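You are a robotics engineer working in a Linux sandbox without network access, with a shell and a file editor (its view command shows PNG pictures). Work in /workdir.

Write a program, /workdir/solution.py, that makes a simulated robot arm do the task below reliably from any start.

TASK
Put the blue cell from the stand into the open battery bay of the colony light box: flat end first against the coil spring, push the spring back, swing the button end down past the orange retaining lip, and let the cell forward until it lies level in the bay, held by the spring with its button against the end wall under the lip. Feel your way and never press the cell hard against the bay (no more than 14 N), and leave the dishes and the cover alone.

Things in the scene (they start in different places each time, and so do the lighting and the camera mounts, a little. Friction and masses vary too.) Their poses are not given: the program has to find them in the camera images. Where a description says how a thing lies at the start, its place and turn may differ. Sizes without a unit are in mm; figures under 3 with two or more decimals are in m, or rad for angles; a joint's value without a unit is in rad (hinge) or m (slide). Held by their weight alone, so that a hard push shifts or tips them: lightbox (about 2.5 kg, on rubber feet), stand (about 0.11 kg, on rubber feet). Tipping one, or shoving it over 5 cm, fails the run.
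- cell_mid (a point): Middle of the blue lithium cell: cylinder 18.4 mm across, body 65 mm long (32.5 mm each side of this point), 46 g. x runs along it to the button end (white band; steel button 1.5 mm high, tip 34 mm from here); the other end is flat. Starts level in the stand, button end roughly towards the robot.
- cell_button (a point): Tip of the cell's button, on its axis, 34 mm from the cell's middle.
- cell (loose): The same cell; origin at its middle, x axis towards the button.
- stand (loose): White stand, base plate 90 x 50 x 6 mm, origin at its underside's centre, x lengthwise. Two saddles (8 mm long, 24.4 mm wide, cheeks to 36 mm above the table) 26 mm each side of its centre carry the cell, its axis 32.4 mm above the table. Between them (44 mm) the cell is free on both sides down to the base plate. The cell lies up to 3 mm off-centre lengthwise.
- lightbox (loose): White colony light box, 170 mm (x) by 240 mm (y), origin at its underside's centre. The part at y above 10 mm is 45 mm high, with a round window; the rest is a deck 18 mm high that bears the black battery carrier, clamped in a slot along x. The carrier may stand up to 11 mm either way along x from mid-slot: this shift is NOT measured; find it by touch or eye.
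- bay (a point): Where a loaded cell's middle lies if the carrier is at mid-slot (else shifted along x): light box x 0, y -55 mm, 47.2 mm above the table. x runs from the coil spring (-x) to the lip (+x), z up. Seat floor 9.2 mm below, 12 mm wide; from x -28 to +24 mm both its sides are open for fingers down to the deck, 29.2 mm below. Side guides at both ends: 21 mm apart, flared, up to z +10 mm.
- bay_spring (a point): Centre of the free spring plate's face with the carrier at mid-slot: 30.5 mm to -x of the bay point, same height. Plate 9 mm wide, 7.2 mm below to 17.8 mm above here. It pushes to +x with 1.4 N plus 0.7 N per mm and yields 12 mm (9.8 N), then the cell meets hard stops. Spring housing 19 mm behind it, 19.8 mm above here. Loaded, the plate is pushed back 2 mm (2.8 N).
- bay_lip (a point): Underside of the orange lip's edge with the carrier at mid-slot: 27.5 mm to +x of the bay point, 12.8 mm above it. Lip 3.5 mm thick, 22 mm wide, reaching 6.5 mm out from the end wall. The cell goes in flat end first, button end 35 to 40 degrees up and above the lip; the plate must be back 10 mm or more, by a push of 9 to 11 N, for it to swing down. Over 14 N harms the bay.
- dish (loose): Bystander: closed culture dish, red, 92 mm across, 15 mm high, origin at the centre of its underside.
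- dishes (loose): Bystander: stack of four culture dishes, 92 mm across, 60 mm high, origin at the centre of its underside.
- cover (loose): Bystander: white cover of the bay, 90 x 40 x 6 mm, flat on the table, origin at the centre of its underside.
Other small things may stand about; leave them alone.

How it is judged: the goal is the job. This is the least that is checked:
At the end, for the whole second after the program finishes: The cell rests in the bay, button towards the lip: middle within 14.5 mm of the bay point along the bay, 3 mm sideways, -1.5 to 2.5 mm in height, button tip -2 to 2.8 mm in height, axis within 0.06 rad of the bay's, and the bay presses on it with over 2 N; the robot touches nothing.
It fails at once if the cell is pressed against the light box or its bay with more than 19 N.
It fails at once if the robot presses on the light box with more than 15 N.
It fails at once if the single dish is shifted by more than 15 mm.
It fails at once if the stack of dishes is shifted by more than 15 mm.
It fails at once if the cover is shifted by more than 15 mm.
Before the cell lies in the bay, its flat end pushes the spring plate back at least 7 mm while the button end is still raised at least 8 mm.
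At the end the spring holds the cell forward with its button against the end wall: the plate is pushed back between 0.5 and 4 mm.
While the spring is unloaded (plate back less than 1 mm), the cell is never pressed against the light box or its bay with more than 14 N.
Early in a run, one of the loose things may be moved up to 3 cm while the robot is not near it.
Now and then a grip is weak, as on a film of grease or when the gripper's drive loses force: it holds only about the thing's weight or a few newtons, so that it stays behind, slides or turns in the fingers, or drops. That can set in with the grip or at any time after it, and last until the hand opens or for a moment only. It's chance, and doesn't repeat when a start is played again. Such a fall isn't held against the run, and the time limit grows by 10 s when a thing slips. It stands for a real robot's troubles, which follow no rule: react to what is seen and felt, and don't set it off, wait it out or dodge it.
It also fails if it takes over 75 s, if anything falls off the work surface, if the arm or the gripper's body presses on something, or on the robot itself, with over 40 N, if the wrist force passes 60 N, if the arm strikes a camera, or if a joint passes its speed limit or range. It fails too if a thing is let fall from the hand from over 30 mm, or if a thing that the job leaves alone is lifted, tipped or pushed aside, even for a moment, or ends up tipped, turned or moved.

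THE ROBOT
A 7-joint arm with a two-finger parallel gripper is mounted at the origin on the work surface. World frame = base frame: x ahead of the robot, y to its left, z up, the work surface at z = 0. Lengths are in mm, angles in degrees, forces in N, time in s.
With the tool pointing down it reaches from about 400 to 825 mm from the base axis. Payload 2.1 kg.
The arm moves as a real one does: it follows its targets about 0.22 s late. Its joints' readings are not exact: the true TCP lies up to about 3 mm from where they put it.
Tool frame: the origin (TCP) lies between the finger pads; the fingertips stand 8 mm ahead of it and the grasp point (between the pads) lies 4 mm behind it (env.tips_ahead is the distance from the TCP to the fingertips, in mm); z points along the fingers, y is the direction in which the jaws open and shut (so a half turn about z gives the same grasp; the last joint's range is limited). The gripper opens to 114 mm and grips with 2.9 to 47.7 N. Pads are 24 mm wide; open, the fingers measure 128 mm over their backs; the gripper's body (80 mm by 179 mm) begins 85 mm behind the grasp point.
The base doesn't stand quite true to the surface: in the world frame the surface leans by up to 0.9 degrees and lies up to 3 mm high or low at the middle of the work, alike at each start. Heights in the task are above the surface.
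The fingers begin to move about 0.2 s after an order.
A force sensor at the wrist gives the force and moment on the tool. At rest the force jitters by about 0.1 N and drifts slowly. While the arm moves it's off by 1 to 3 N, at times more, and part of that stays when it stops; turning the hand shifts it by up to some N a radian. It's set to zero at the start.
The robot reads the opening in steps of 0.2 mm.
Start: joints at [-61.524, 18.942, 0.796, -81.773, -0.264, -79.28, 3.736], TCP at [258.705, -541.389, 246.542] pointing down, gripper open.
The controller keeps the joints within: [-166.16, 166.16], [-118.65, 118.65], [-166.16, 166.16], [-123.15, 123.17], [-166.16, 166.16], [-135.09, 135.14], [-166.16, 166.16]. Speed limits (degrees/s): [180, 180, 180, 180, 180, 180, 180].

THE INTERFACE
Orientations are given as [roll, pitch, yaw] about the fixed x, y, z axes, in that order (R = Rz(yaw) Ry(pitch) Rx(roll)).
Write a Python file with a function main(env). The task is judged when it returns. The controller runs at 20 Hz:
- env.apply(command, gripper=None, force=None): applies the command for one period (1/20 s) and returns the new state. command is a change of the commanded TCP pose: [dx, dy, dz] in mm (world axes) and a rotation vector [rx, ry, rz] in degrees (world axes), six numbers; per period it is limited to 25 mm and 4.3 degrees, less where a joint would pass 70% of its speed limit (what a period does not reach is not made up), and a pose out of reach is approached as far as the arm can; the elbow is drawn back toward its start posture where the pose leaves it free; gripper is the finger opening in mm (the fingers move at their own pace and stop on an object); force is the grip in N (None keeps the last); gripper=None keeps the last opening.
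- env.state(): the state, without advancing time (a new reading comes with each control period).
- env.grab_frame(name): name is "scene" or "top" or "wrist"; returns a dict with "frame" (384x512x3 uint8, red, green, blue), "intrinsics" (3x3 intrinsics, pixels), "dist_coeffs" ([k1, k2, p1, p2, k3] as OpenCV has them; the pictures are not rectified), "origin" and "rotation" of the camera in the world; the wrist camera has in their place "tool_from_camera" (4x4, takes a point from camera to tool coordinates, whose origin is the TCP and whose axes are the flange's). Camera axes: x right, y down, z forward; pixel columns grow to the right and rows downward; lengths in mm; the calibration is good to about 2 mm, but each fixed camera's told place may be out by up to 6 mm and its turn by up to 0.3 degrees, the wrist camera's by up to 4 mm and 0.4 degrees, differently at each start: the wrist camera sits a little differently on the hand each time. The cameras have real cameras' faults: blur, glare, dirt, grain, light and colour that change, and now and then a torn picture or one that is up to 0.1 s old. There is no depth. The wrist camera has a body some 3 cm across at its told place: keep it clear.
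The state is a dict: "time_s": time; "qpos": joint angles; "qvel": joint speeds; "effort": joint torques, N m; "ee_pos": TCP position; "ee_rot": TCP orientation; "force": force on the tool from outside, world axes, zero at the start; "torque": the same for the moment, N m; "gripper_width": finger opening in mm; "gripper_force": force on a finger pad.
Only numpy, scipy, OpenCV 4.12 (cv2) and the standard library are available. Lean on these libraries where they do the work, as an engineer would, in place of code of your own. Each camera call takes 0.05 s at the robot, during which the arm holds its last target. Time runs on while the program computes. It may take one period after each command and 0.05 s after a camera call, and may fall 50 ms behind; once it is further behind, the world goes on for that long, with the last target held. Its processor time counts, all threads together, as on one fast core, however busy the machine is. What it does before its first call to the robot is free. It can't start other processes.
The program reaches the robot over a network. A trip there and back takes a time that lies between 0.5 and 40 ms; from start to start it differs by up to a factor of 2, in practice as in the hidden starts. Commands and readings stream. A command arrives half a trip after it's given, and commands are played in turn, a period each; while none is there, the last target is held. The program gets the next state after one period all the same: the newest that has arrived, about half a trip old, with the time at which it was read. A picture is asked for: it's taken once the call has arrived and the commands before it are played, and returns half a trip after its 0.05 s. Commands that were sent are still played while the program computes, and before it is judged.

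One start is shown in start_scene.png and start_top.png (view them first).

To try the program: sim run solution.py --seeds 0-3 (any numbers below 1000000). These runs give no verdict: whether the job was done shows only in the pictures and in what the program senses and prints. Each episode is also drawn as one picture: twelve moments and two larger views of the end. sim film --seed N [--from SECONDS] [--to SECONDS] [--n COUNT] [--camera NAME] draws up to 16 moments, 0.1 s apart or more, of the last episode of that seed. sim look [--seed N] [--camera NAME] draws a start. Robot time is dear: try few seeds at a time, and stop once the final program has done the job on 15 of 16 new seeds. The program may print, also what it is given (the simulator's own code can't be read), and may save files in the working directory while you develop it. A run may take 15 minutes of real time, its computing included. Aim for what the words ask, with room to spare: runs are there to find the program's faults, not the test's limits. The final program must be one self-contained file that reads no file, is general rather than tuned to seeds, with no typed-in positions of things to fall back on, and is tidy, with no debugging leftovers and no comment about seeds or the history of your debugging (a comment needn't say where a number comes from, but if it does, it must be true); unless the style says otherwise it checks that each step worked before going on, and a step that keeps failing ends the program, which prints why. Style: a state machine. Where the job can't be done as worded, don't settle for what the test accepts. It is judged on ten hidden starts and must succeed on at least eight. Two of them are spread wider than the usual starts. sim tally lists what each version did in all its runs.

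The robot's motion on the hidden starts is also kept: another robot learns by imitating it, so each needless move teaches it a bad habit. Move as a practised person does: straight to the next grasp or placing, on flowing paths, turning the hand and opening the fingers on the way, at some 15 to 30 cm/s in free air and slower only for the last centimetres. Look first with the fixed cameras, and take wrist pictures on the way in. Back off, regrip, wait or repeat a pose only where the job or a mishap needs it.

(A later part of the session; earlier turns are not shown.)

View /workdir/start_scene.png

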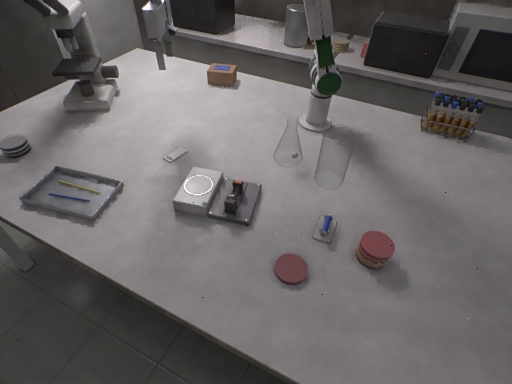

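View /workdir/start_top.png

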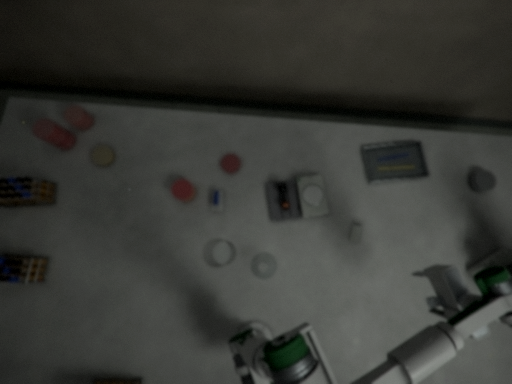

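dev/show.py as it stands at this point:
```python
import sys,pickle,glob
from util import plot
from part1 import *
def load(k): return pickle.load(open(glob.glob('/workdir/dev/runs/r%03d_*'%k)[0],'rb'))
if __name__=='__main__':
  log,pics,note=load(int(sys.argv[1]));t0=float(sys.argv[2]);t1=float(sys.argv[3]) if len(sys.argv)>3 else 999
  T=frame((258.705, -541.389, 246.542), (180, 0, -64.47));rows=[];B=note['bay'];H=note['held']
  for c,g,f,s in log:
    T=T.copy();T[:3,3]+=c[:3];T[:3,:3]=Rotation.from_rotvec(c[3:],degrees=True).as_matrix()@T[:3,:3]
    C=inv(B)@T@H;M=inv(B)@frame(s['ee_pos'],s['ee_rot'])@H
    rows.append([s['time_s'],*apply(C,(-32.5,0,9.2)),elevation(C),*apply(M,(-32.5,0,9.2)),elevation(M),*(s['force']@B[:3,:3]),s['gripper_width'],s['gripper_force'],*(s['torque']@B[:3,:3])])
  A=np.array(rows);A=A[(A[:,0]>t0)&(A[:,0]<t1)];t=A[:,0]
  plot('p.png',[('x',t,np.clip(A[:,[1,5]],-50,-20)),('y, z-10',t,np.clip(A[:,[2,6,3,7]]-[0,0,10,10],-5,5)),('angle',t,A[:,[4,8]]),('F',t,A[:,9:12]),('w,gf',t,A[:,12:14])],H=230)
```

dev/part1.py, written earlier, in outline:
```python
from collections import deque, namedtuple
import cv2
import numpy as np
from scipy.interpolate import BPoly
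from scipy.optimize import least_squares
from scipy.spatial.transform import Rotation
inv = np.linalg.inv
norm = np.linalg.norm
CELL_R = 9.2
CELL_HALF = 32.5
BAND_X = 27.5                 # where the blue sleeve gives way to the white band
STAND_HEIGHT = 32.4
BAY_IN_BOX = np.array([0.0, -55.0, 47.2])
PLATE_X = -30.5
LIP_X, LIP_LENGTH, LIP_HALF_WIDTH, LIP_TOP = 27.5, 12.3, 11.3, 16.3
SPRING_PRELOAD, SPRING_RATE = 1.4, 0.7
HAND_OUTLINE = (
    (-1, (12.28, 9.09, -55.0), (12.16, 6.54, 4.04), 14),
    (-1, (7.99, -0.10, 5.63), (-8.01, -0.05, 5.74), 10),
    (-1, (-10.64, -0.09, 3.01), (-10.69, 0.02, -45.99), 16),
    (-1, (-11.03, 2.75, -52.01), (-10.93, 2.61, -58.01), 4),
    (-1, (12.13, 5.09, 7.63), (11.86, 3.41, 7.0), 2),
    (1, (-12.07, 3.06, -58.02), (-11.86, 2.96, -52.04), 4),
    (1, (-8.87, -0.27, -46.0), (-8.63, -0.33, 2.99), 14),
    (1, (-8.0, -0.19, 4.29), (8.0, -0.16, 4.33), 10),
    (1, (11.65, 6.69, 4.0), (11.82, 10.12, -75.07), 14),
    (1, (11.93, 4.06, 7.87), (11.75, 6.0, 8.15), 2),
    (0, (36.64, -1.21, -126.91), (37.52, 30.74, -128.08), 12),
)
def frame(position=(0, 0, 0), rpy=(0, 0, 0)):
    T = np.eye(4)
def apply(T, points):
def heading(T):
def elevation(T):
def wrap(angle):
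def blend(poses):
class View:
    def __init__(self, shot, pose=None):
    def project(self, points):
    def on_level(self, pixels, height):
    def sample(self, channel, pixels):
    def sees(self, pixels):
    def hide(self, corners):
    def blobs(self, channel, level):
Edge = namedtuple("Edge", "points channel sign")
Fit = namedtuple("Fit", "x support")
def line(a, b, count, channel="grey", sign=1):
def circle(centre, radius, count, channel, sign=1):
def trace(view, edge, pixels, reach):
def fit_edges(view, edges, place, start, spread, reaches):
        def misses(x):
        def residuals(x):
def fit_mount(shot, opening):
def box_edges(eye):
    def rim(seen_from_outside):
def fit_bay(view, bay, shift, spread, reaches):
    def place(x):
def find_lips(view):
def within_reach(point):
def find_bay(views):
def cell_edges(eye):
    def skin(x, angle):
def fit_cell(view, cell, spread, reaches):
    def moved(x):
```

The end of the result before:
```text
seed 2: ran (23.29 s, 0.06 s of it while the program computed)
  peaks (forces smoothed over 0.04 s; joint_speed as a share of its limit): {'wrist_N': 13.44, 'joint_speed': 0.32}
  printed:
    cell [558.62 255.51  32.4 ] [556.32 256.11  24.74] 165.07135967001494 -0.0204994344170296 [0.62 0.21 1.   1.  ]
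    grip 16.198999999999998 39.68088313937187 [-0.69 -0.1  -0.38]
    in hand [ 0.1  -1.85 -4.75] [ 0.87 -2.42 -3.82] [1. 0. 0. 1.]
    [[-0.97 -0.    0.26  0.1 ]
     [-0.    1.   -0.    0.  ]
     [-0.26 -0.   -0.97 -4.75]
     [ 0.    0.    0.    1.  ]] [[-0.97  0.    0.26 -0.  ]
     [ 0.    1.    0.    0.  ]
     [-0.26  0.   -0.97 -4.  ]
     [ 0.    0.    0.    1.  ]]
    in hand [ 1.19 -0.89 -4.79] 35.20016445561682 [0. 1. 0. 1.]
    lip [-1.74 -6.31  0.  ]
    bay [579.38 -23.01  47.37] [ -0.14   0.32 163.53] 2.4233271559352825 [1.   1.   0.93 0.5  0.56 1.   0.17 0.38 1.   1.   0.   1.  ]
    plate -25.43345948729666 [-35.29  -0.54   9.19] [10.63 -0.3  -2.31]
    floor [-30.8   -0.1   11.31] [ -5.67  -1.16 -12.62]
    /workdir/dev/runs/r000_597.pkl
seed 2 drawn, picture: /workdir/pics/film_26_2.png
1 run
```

```bash
cd /workdir/dev; python3 show.py 0 10; cat > pics.py <<'E'
from show import *
log,pics,note=load(int(sys.argv[1]))
ims=[cv2.resize(f['frame'],None,fx=1.8,fy=1.8,interpolation=cv2.INTER_CUBIC) for n,f,s in pics if n=='wrist'][1:]
while len(ims)%2: ims.append(ims[0]*0)
cv2.imwrite('raw.png',np.vstack([np.hstack(ims[i:i+2]) for i in range(0,len(ims),2)])[...,::-1])
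E
python3 pics.py 0
```

View /workdir/dev/p.png

View /workdir/dev/raw.png

View /workdir/pics/film_26_2.png

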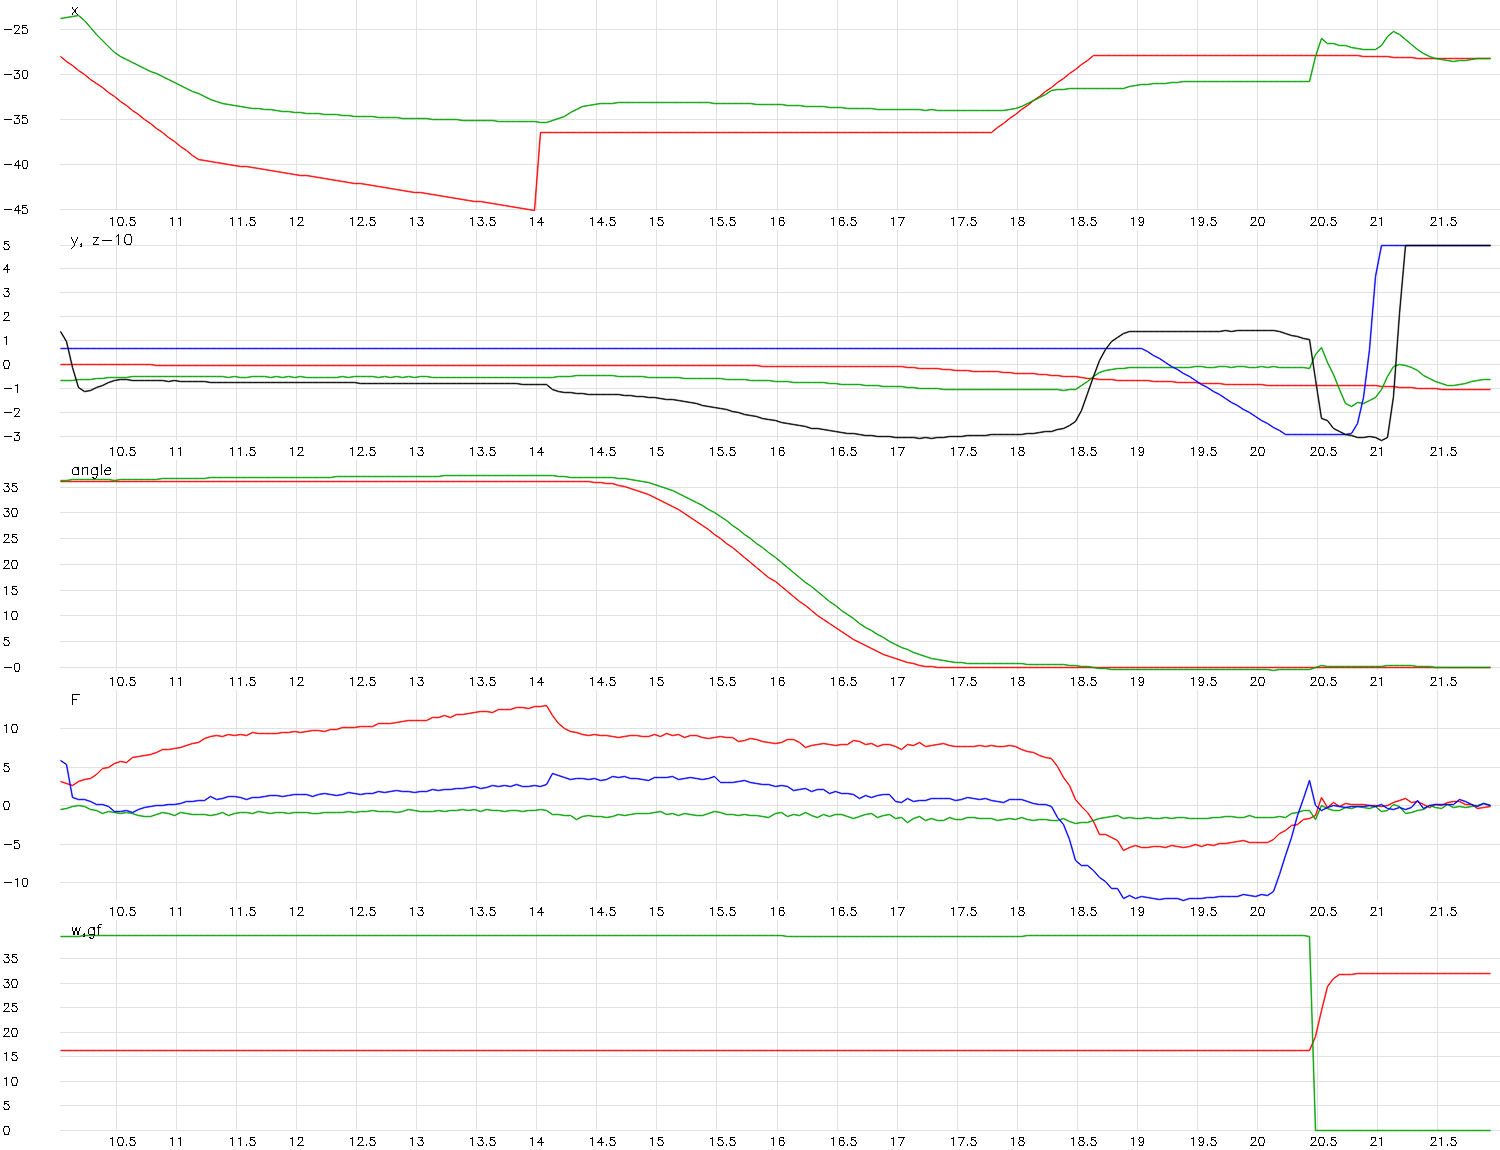

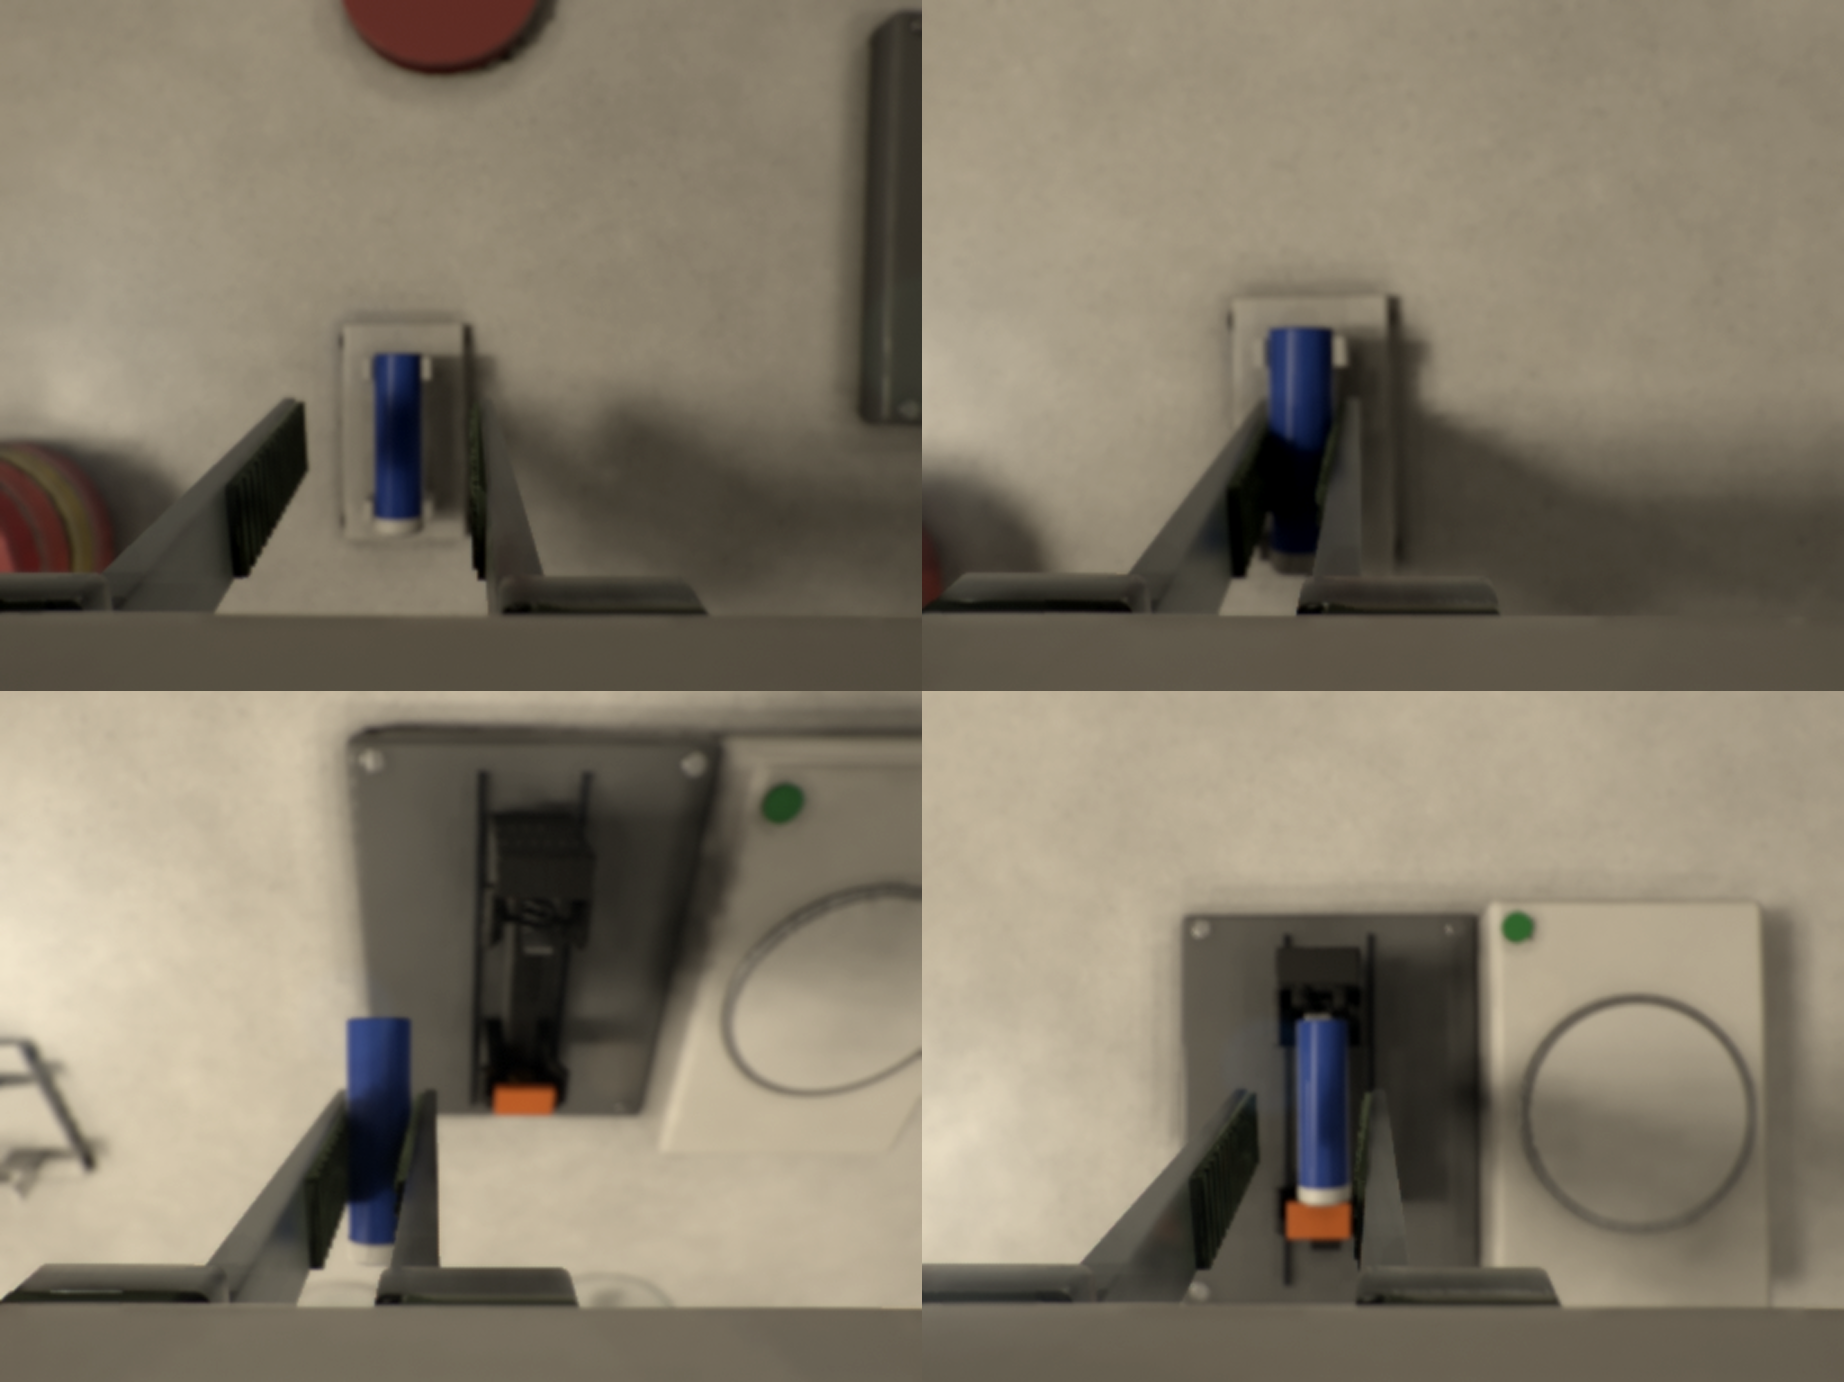

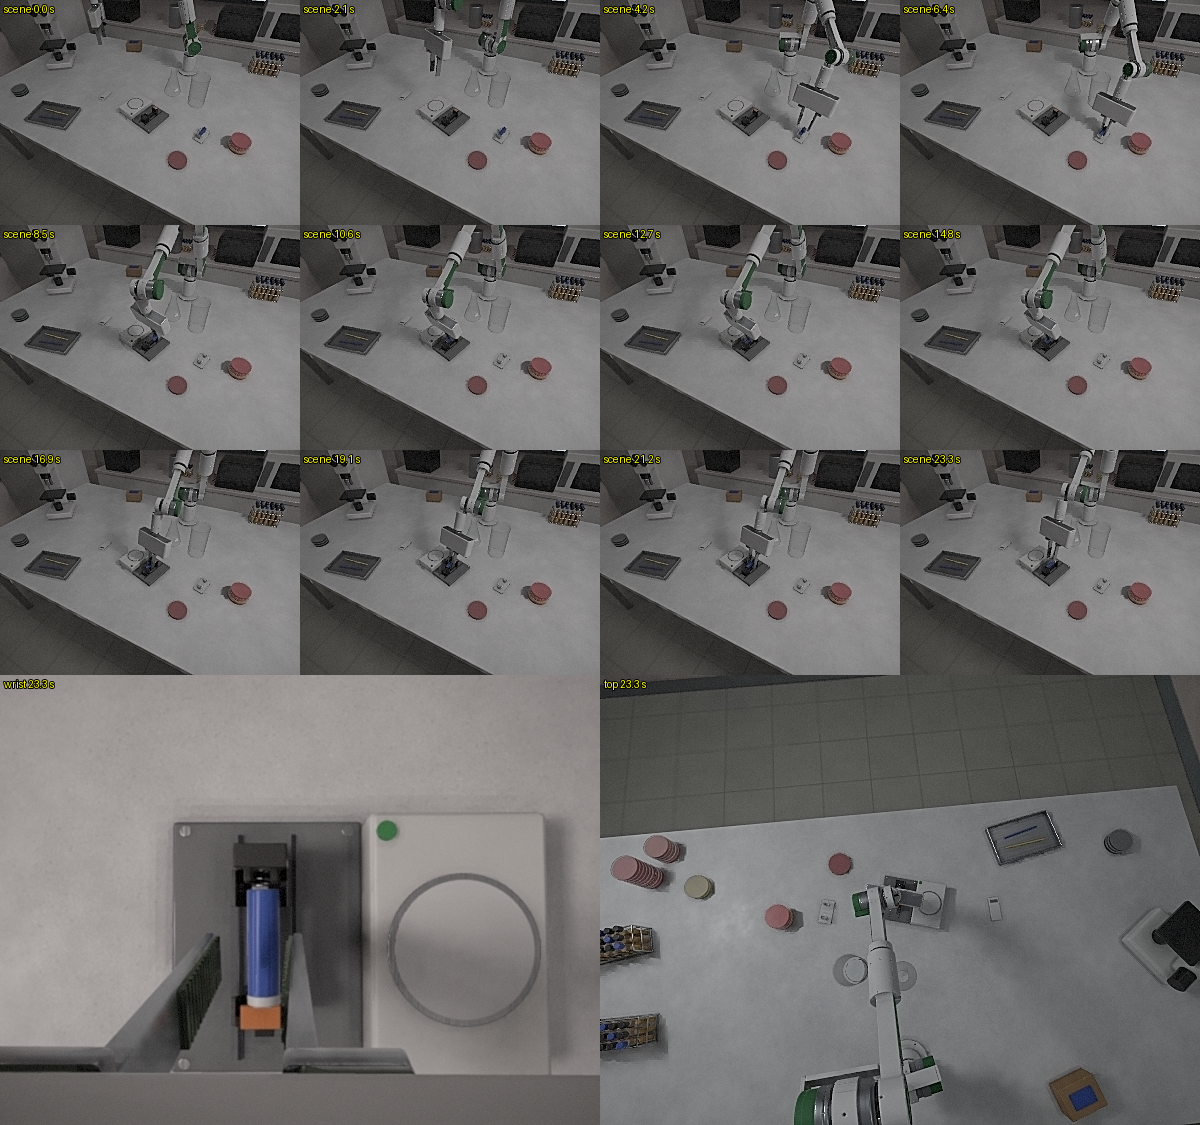

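```bash
cd /workdir/dev; cat > cell0.py <<'E'
from show import *
np.set_printoptions(suppress=True,precision=2,linewidth=170)
log,pics,note=load(0);_,p2=pickle.load(open('ex1.pkl','rb'))
W=[(f,s) for n,f,s in pics if n=='wrist']
S=[(f,f['state']) for f in p2[8:12]]+W[1:3]
rows=[]
cell=frame((556.3,256.1,32.4),(0,0,165.07))
for f,s in S+[W[3]]:
    T=frame(s['ee_pos'],s['ee_rot']);v=View(f,T@note['mount'])
    if f is W[3][0]: cell=T@note['held']@frame((0,0,7.6))
    X,Y=np.meshgrid(np.arange(-42,42,1/6),np.arange(-21,21,1/6),indexing='ij')
    uv=v.project(apply(cell,np.stack([X,Y,np.sqrt(np.maximum(9.2**2-Y**2,0))],-1)))
    im=cv2.remap(f['frame'],uv.astype(np.float32),None,cv2.INTER_CUBIC);im=(255*(im/255)**.7).astype(np.uint8)
    b=v.sample('blue',uv);b=np.dstack([np.clip(b*150+50,0,255).astype(np.uint8)]*3)
    rgb=im.astype(float);c=np.dstack([np.clip((rgb[...,2]-rgb[...,:2].mean(2))*2+70,0,255).astype(np.uint8)]*3)
    for a in (im,b,c):
        a[[57,447],::4]=(255,0,0);a[::4,[71,181]]=(255,0,0)
    rows.append(np.vstack([im,b,c]))
cv2.imwrite('p.png',np.hstack(rows)[...,::-1])
E
python3 cell0.py
```

View /workdir/dev/p.png

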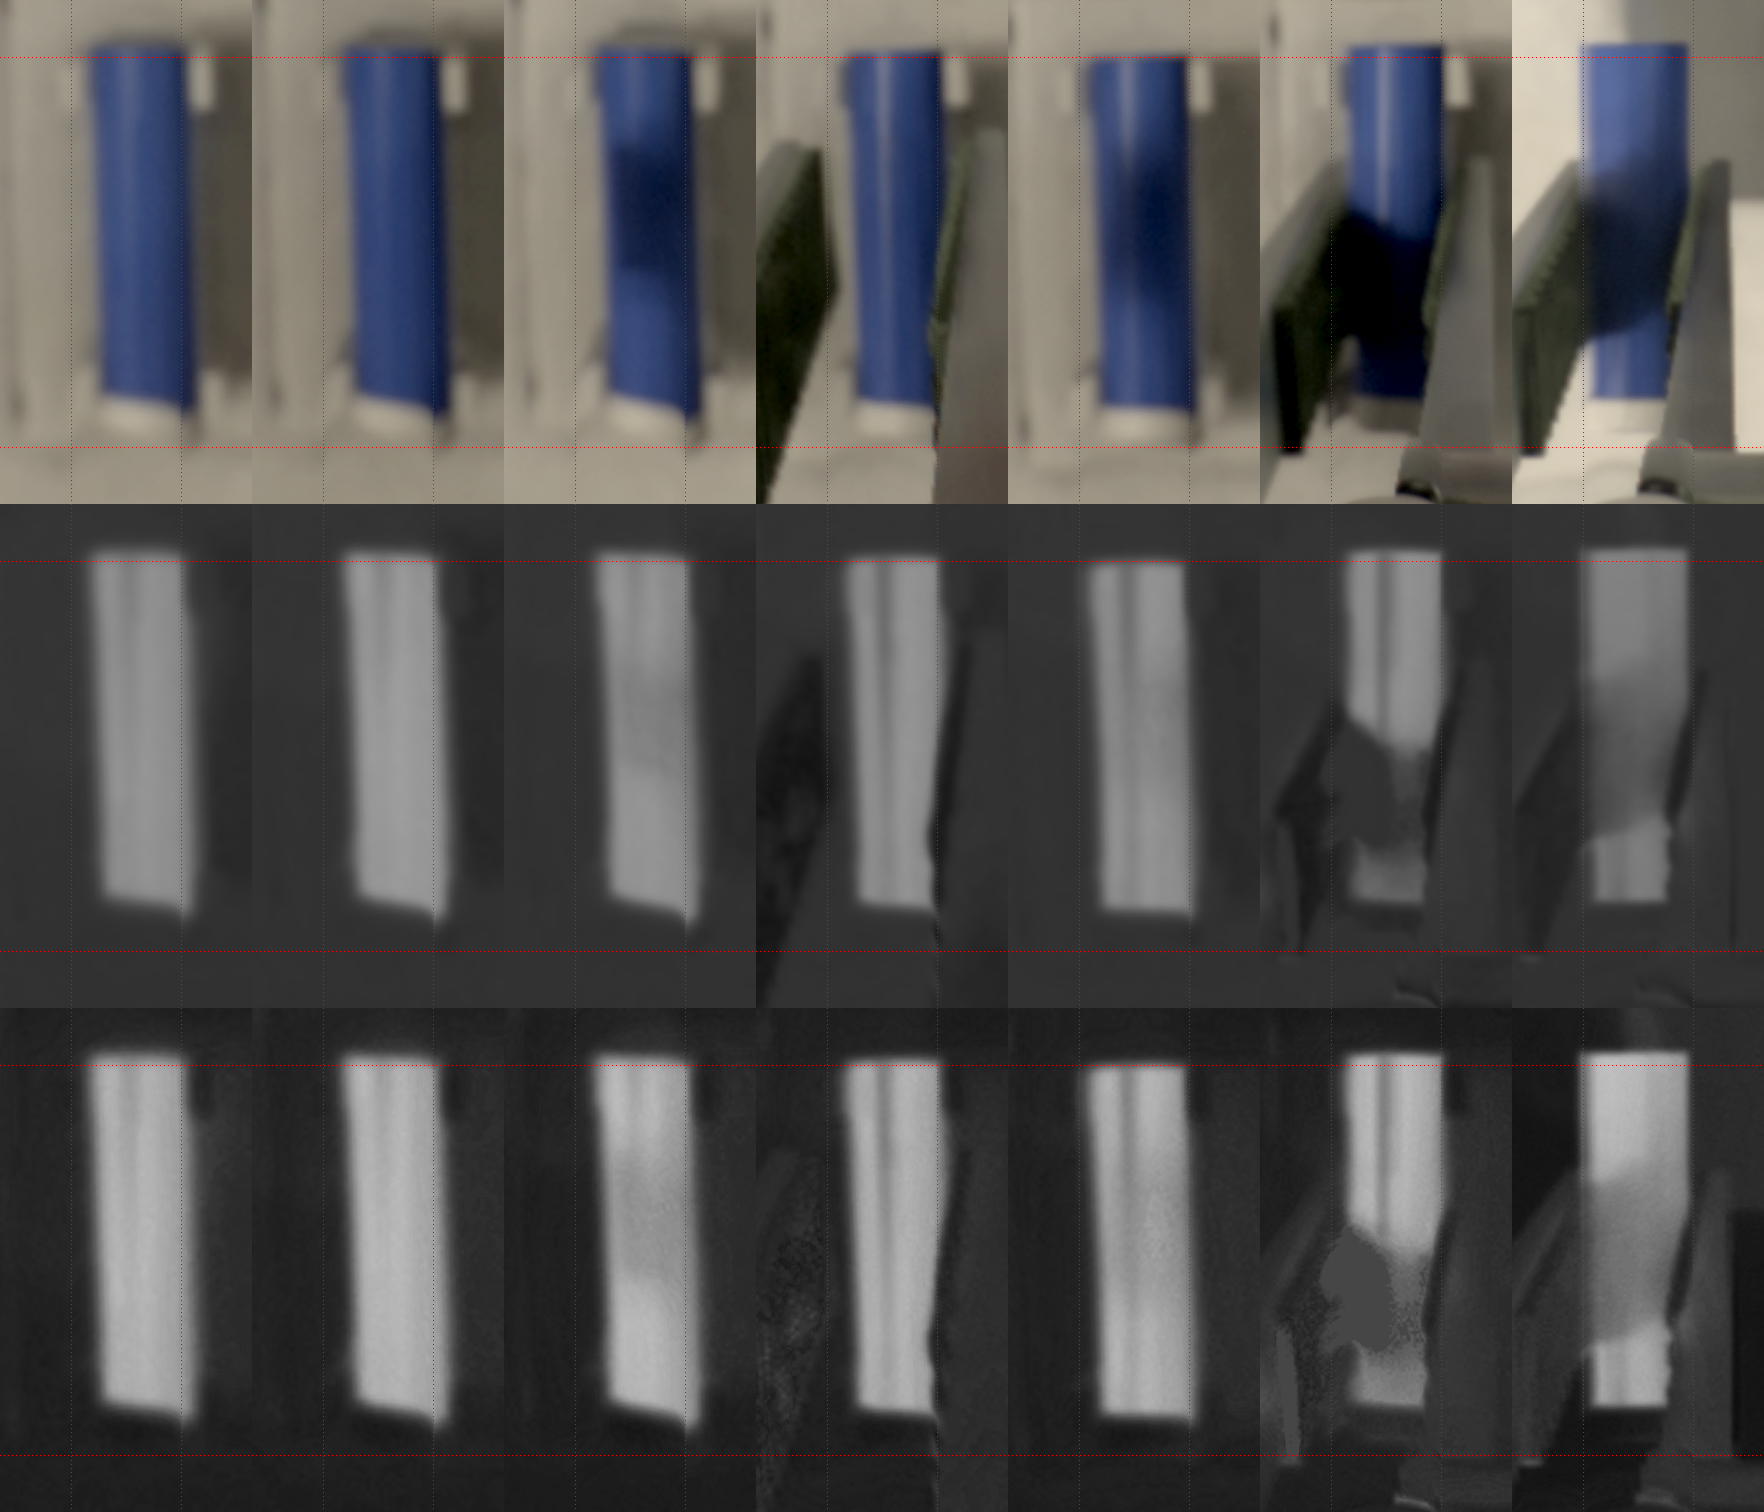

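```bash
cd /workdir/dev; cat > cell1.py <<'E'
from show import *
import part1
np.set_printoptions(suppress=True,precision=2,linewidth=170)
log,pics,note=load(0);_,p2=pickle.load(open('ex1.pkl','rb'))
W=[(f,s) for n,f,s in pics if n=='wrist']
S=[(f,f['state']) for f in p2[8:12]]+W[1:4]
for gam,den in ((1,.25),(1,100),(1.6,100),(2.2,100),(2.2,.1),(1,0.05)):
  print(gam,den)
  cell=frame((557,255,32.4),(0,0,167))
  for f,s in S:
    T=frame(s['ee_pos'],s['ee_rot']);v=View(f,T@note['mount'])
    if f is W[3][0]: cell=T@note['held']@frame((0,0,7.6))
    I=(f['frame'].astype(np.float32)/255)**gam;I=cv2.GaussianBlur(I,(0,0),.8);I/=np.percentile(I[60:320],70,axis=(0,1)).astype(np.float32)
    c=(I[...,2]-I[...,:2].mean(2))/(I.mean(2)+den);v.channels['blue']=c/np.percentile(c[150:300,180:260],97)
    c2,_=fit_cell(v,cell,[4,4,.01,.01,4],(8,4))
    E=cell_edges(apply(inv(c2),v.pose[:3,3]));o=[]
    for i,e in enumerate(E):
        uv=v.project(apply(c2,e.points));h,n,ok=trace(v,e,uv,4);d=((h-uv)*n).sum(1)*norm(v.pose[:3,3]-c2[:3,3])/346
        if i<2: ok&=(e.points[:,0]<-12)&(e.points[:,0]>-22)
        o.append(np.median(d[ok]))
    print('   width %.2f length %.2f'%(18.4+o[0]+o[1],60+o[2]+o[3]),c2[:3,3],heading(c2).round(2))
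E
python3 cell1.py
```

```text
1 0.25
   width 16.15 length 58.13 [557.73 253.5   32.4 ] 164.09
   width 15.84 length 58.09 [557.2  253.88  32.4 ] 165.69
   width nan length 58.16 [557.24 254.27  32.4 ] 166.74
   width 16.19 length 58.17 [557.36 256.    32.4 ] 159.71
   width nan length 57.70 [558.09 255.66  32.4 ] 167.36
   width 16.58 length 58.24 [557.73 254.67  32.4 ] 168.0
   width 16.44 length 58.54 [590.28  21.21 118.88] 165.14
1 100
   width 16.83 length 58.65 [557.7  253.01  32.4 ] 165.78
   width 16.52 length 58.66 [557.45 253.04  32.4 ] 165.23
   width 16.56 length 58.65 [557.4  253.14  32.4 ] 164.72
   width 17.13 length 58.67 [556.64 252.61  32.4 ] 167.2
   width 16.82 length 58.36 [556.99 254.7   32.4 ] 165.22
   width 17.19 length 58.84 [557.73 253.69  32.4 ] 165.93
   width 17.21 length 58.91 [590.49  21.49 118.79] 165.54
1.6 100
   width 16.25 length 59.16 [557.92 254.62  32.4 ] 161.84
   width nan length 59.29 [557.89 256.23  32.4 ] 166.73
   width 17.60 length 59.36 [557.22 252.66  32.4 ] 166.97
   width 18.00 length 59.35 [556.87 252.82  32.4 ] 167.37
   width 17.74 length 59.22 [556.58 254.45  32.4 ] 166.81
   width 17.72 length 59.65 [558.02 253.87  32.4 ] 166.02
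   width 17.81 length 59.23 [590.68  21.74 118.71] 165.76
2.2 100
   width nan length 59.80 [557.06 252.65  32.4 ] 167.39
   width nan length 59.79 [556.92 252.45  32.4 ] 167.32
   width 18.28 length 59.88 [557.03 252.63  32.4 ] 167.13
   width 18.42 length 60.03 [556.93 252.97  32.4 ] 167.17
   width 18.51 length 59.95 [556.5  254.44  32.4 ] 167.28
   width 18.03 length 60.04 [558.02 253.61  32.4 ] 166.63
   width 18.23 length 59.55 [590.73  21.83 118.7 ] 165.47
2.2 0.1
   width 16.56 length 58.35 [557.51 252.14  32.4 ] 167.11
   width nan length 58.62 [557.88 255.67  32.4 ] 165.5
   width 16.87 length 58.56 [557.01 252.3   32.4 ] 167.06
   width 17.24 length 58.19 [556.32 252.52  32.4 ] 167.28
   width 17.00 length 58.03 [557.35 253.96  32.4 ] 166.6
   width 17.38 length 59.45 [557.79 253.86  32.4 ] 165.75
   width 16.86 length 58.69 [590.48  21.78 118.86] 166.97
1 0.05
   width 15.99 length 57.97 [557.62 253.56  32.4 ] 163.91
   width 15.66 length 58.06 [557.28 254.17  32.4 ] 166.76
   width nan length 58.11 [557.27 254.47  32.4 ] 166.73
   width 15.82 length 58.02 [557.2  256.11  32.4 ] 159.78
   width nan length 57.61 [558.28 255.87  32.4 ] 167.29
   width nan length 58.21 [558.08 256.18  32.4 ] 164.31
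   width nan length 58.39 [590.19  21.09 118.92] 165.2
numpy/_core/fromnumeric.py:3860: RuntimeWarning: Mean of empty slice.
  return _methods._mean(a, axis=axis, dtype=dtype,
numpy/_core/_methods.py:144: RuntimeWarning: invalid value encountered in scalar divide
  ret = ret.dtype.type(ret / rcount)
```

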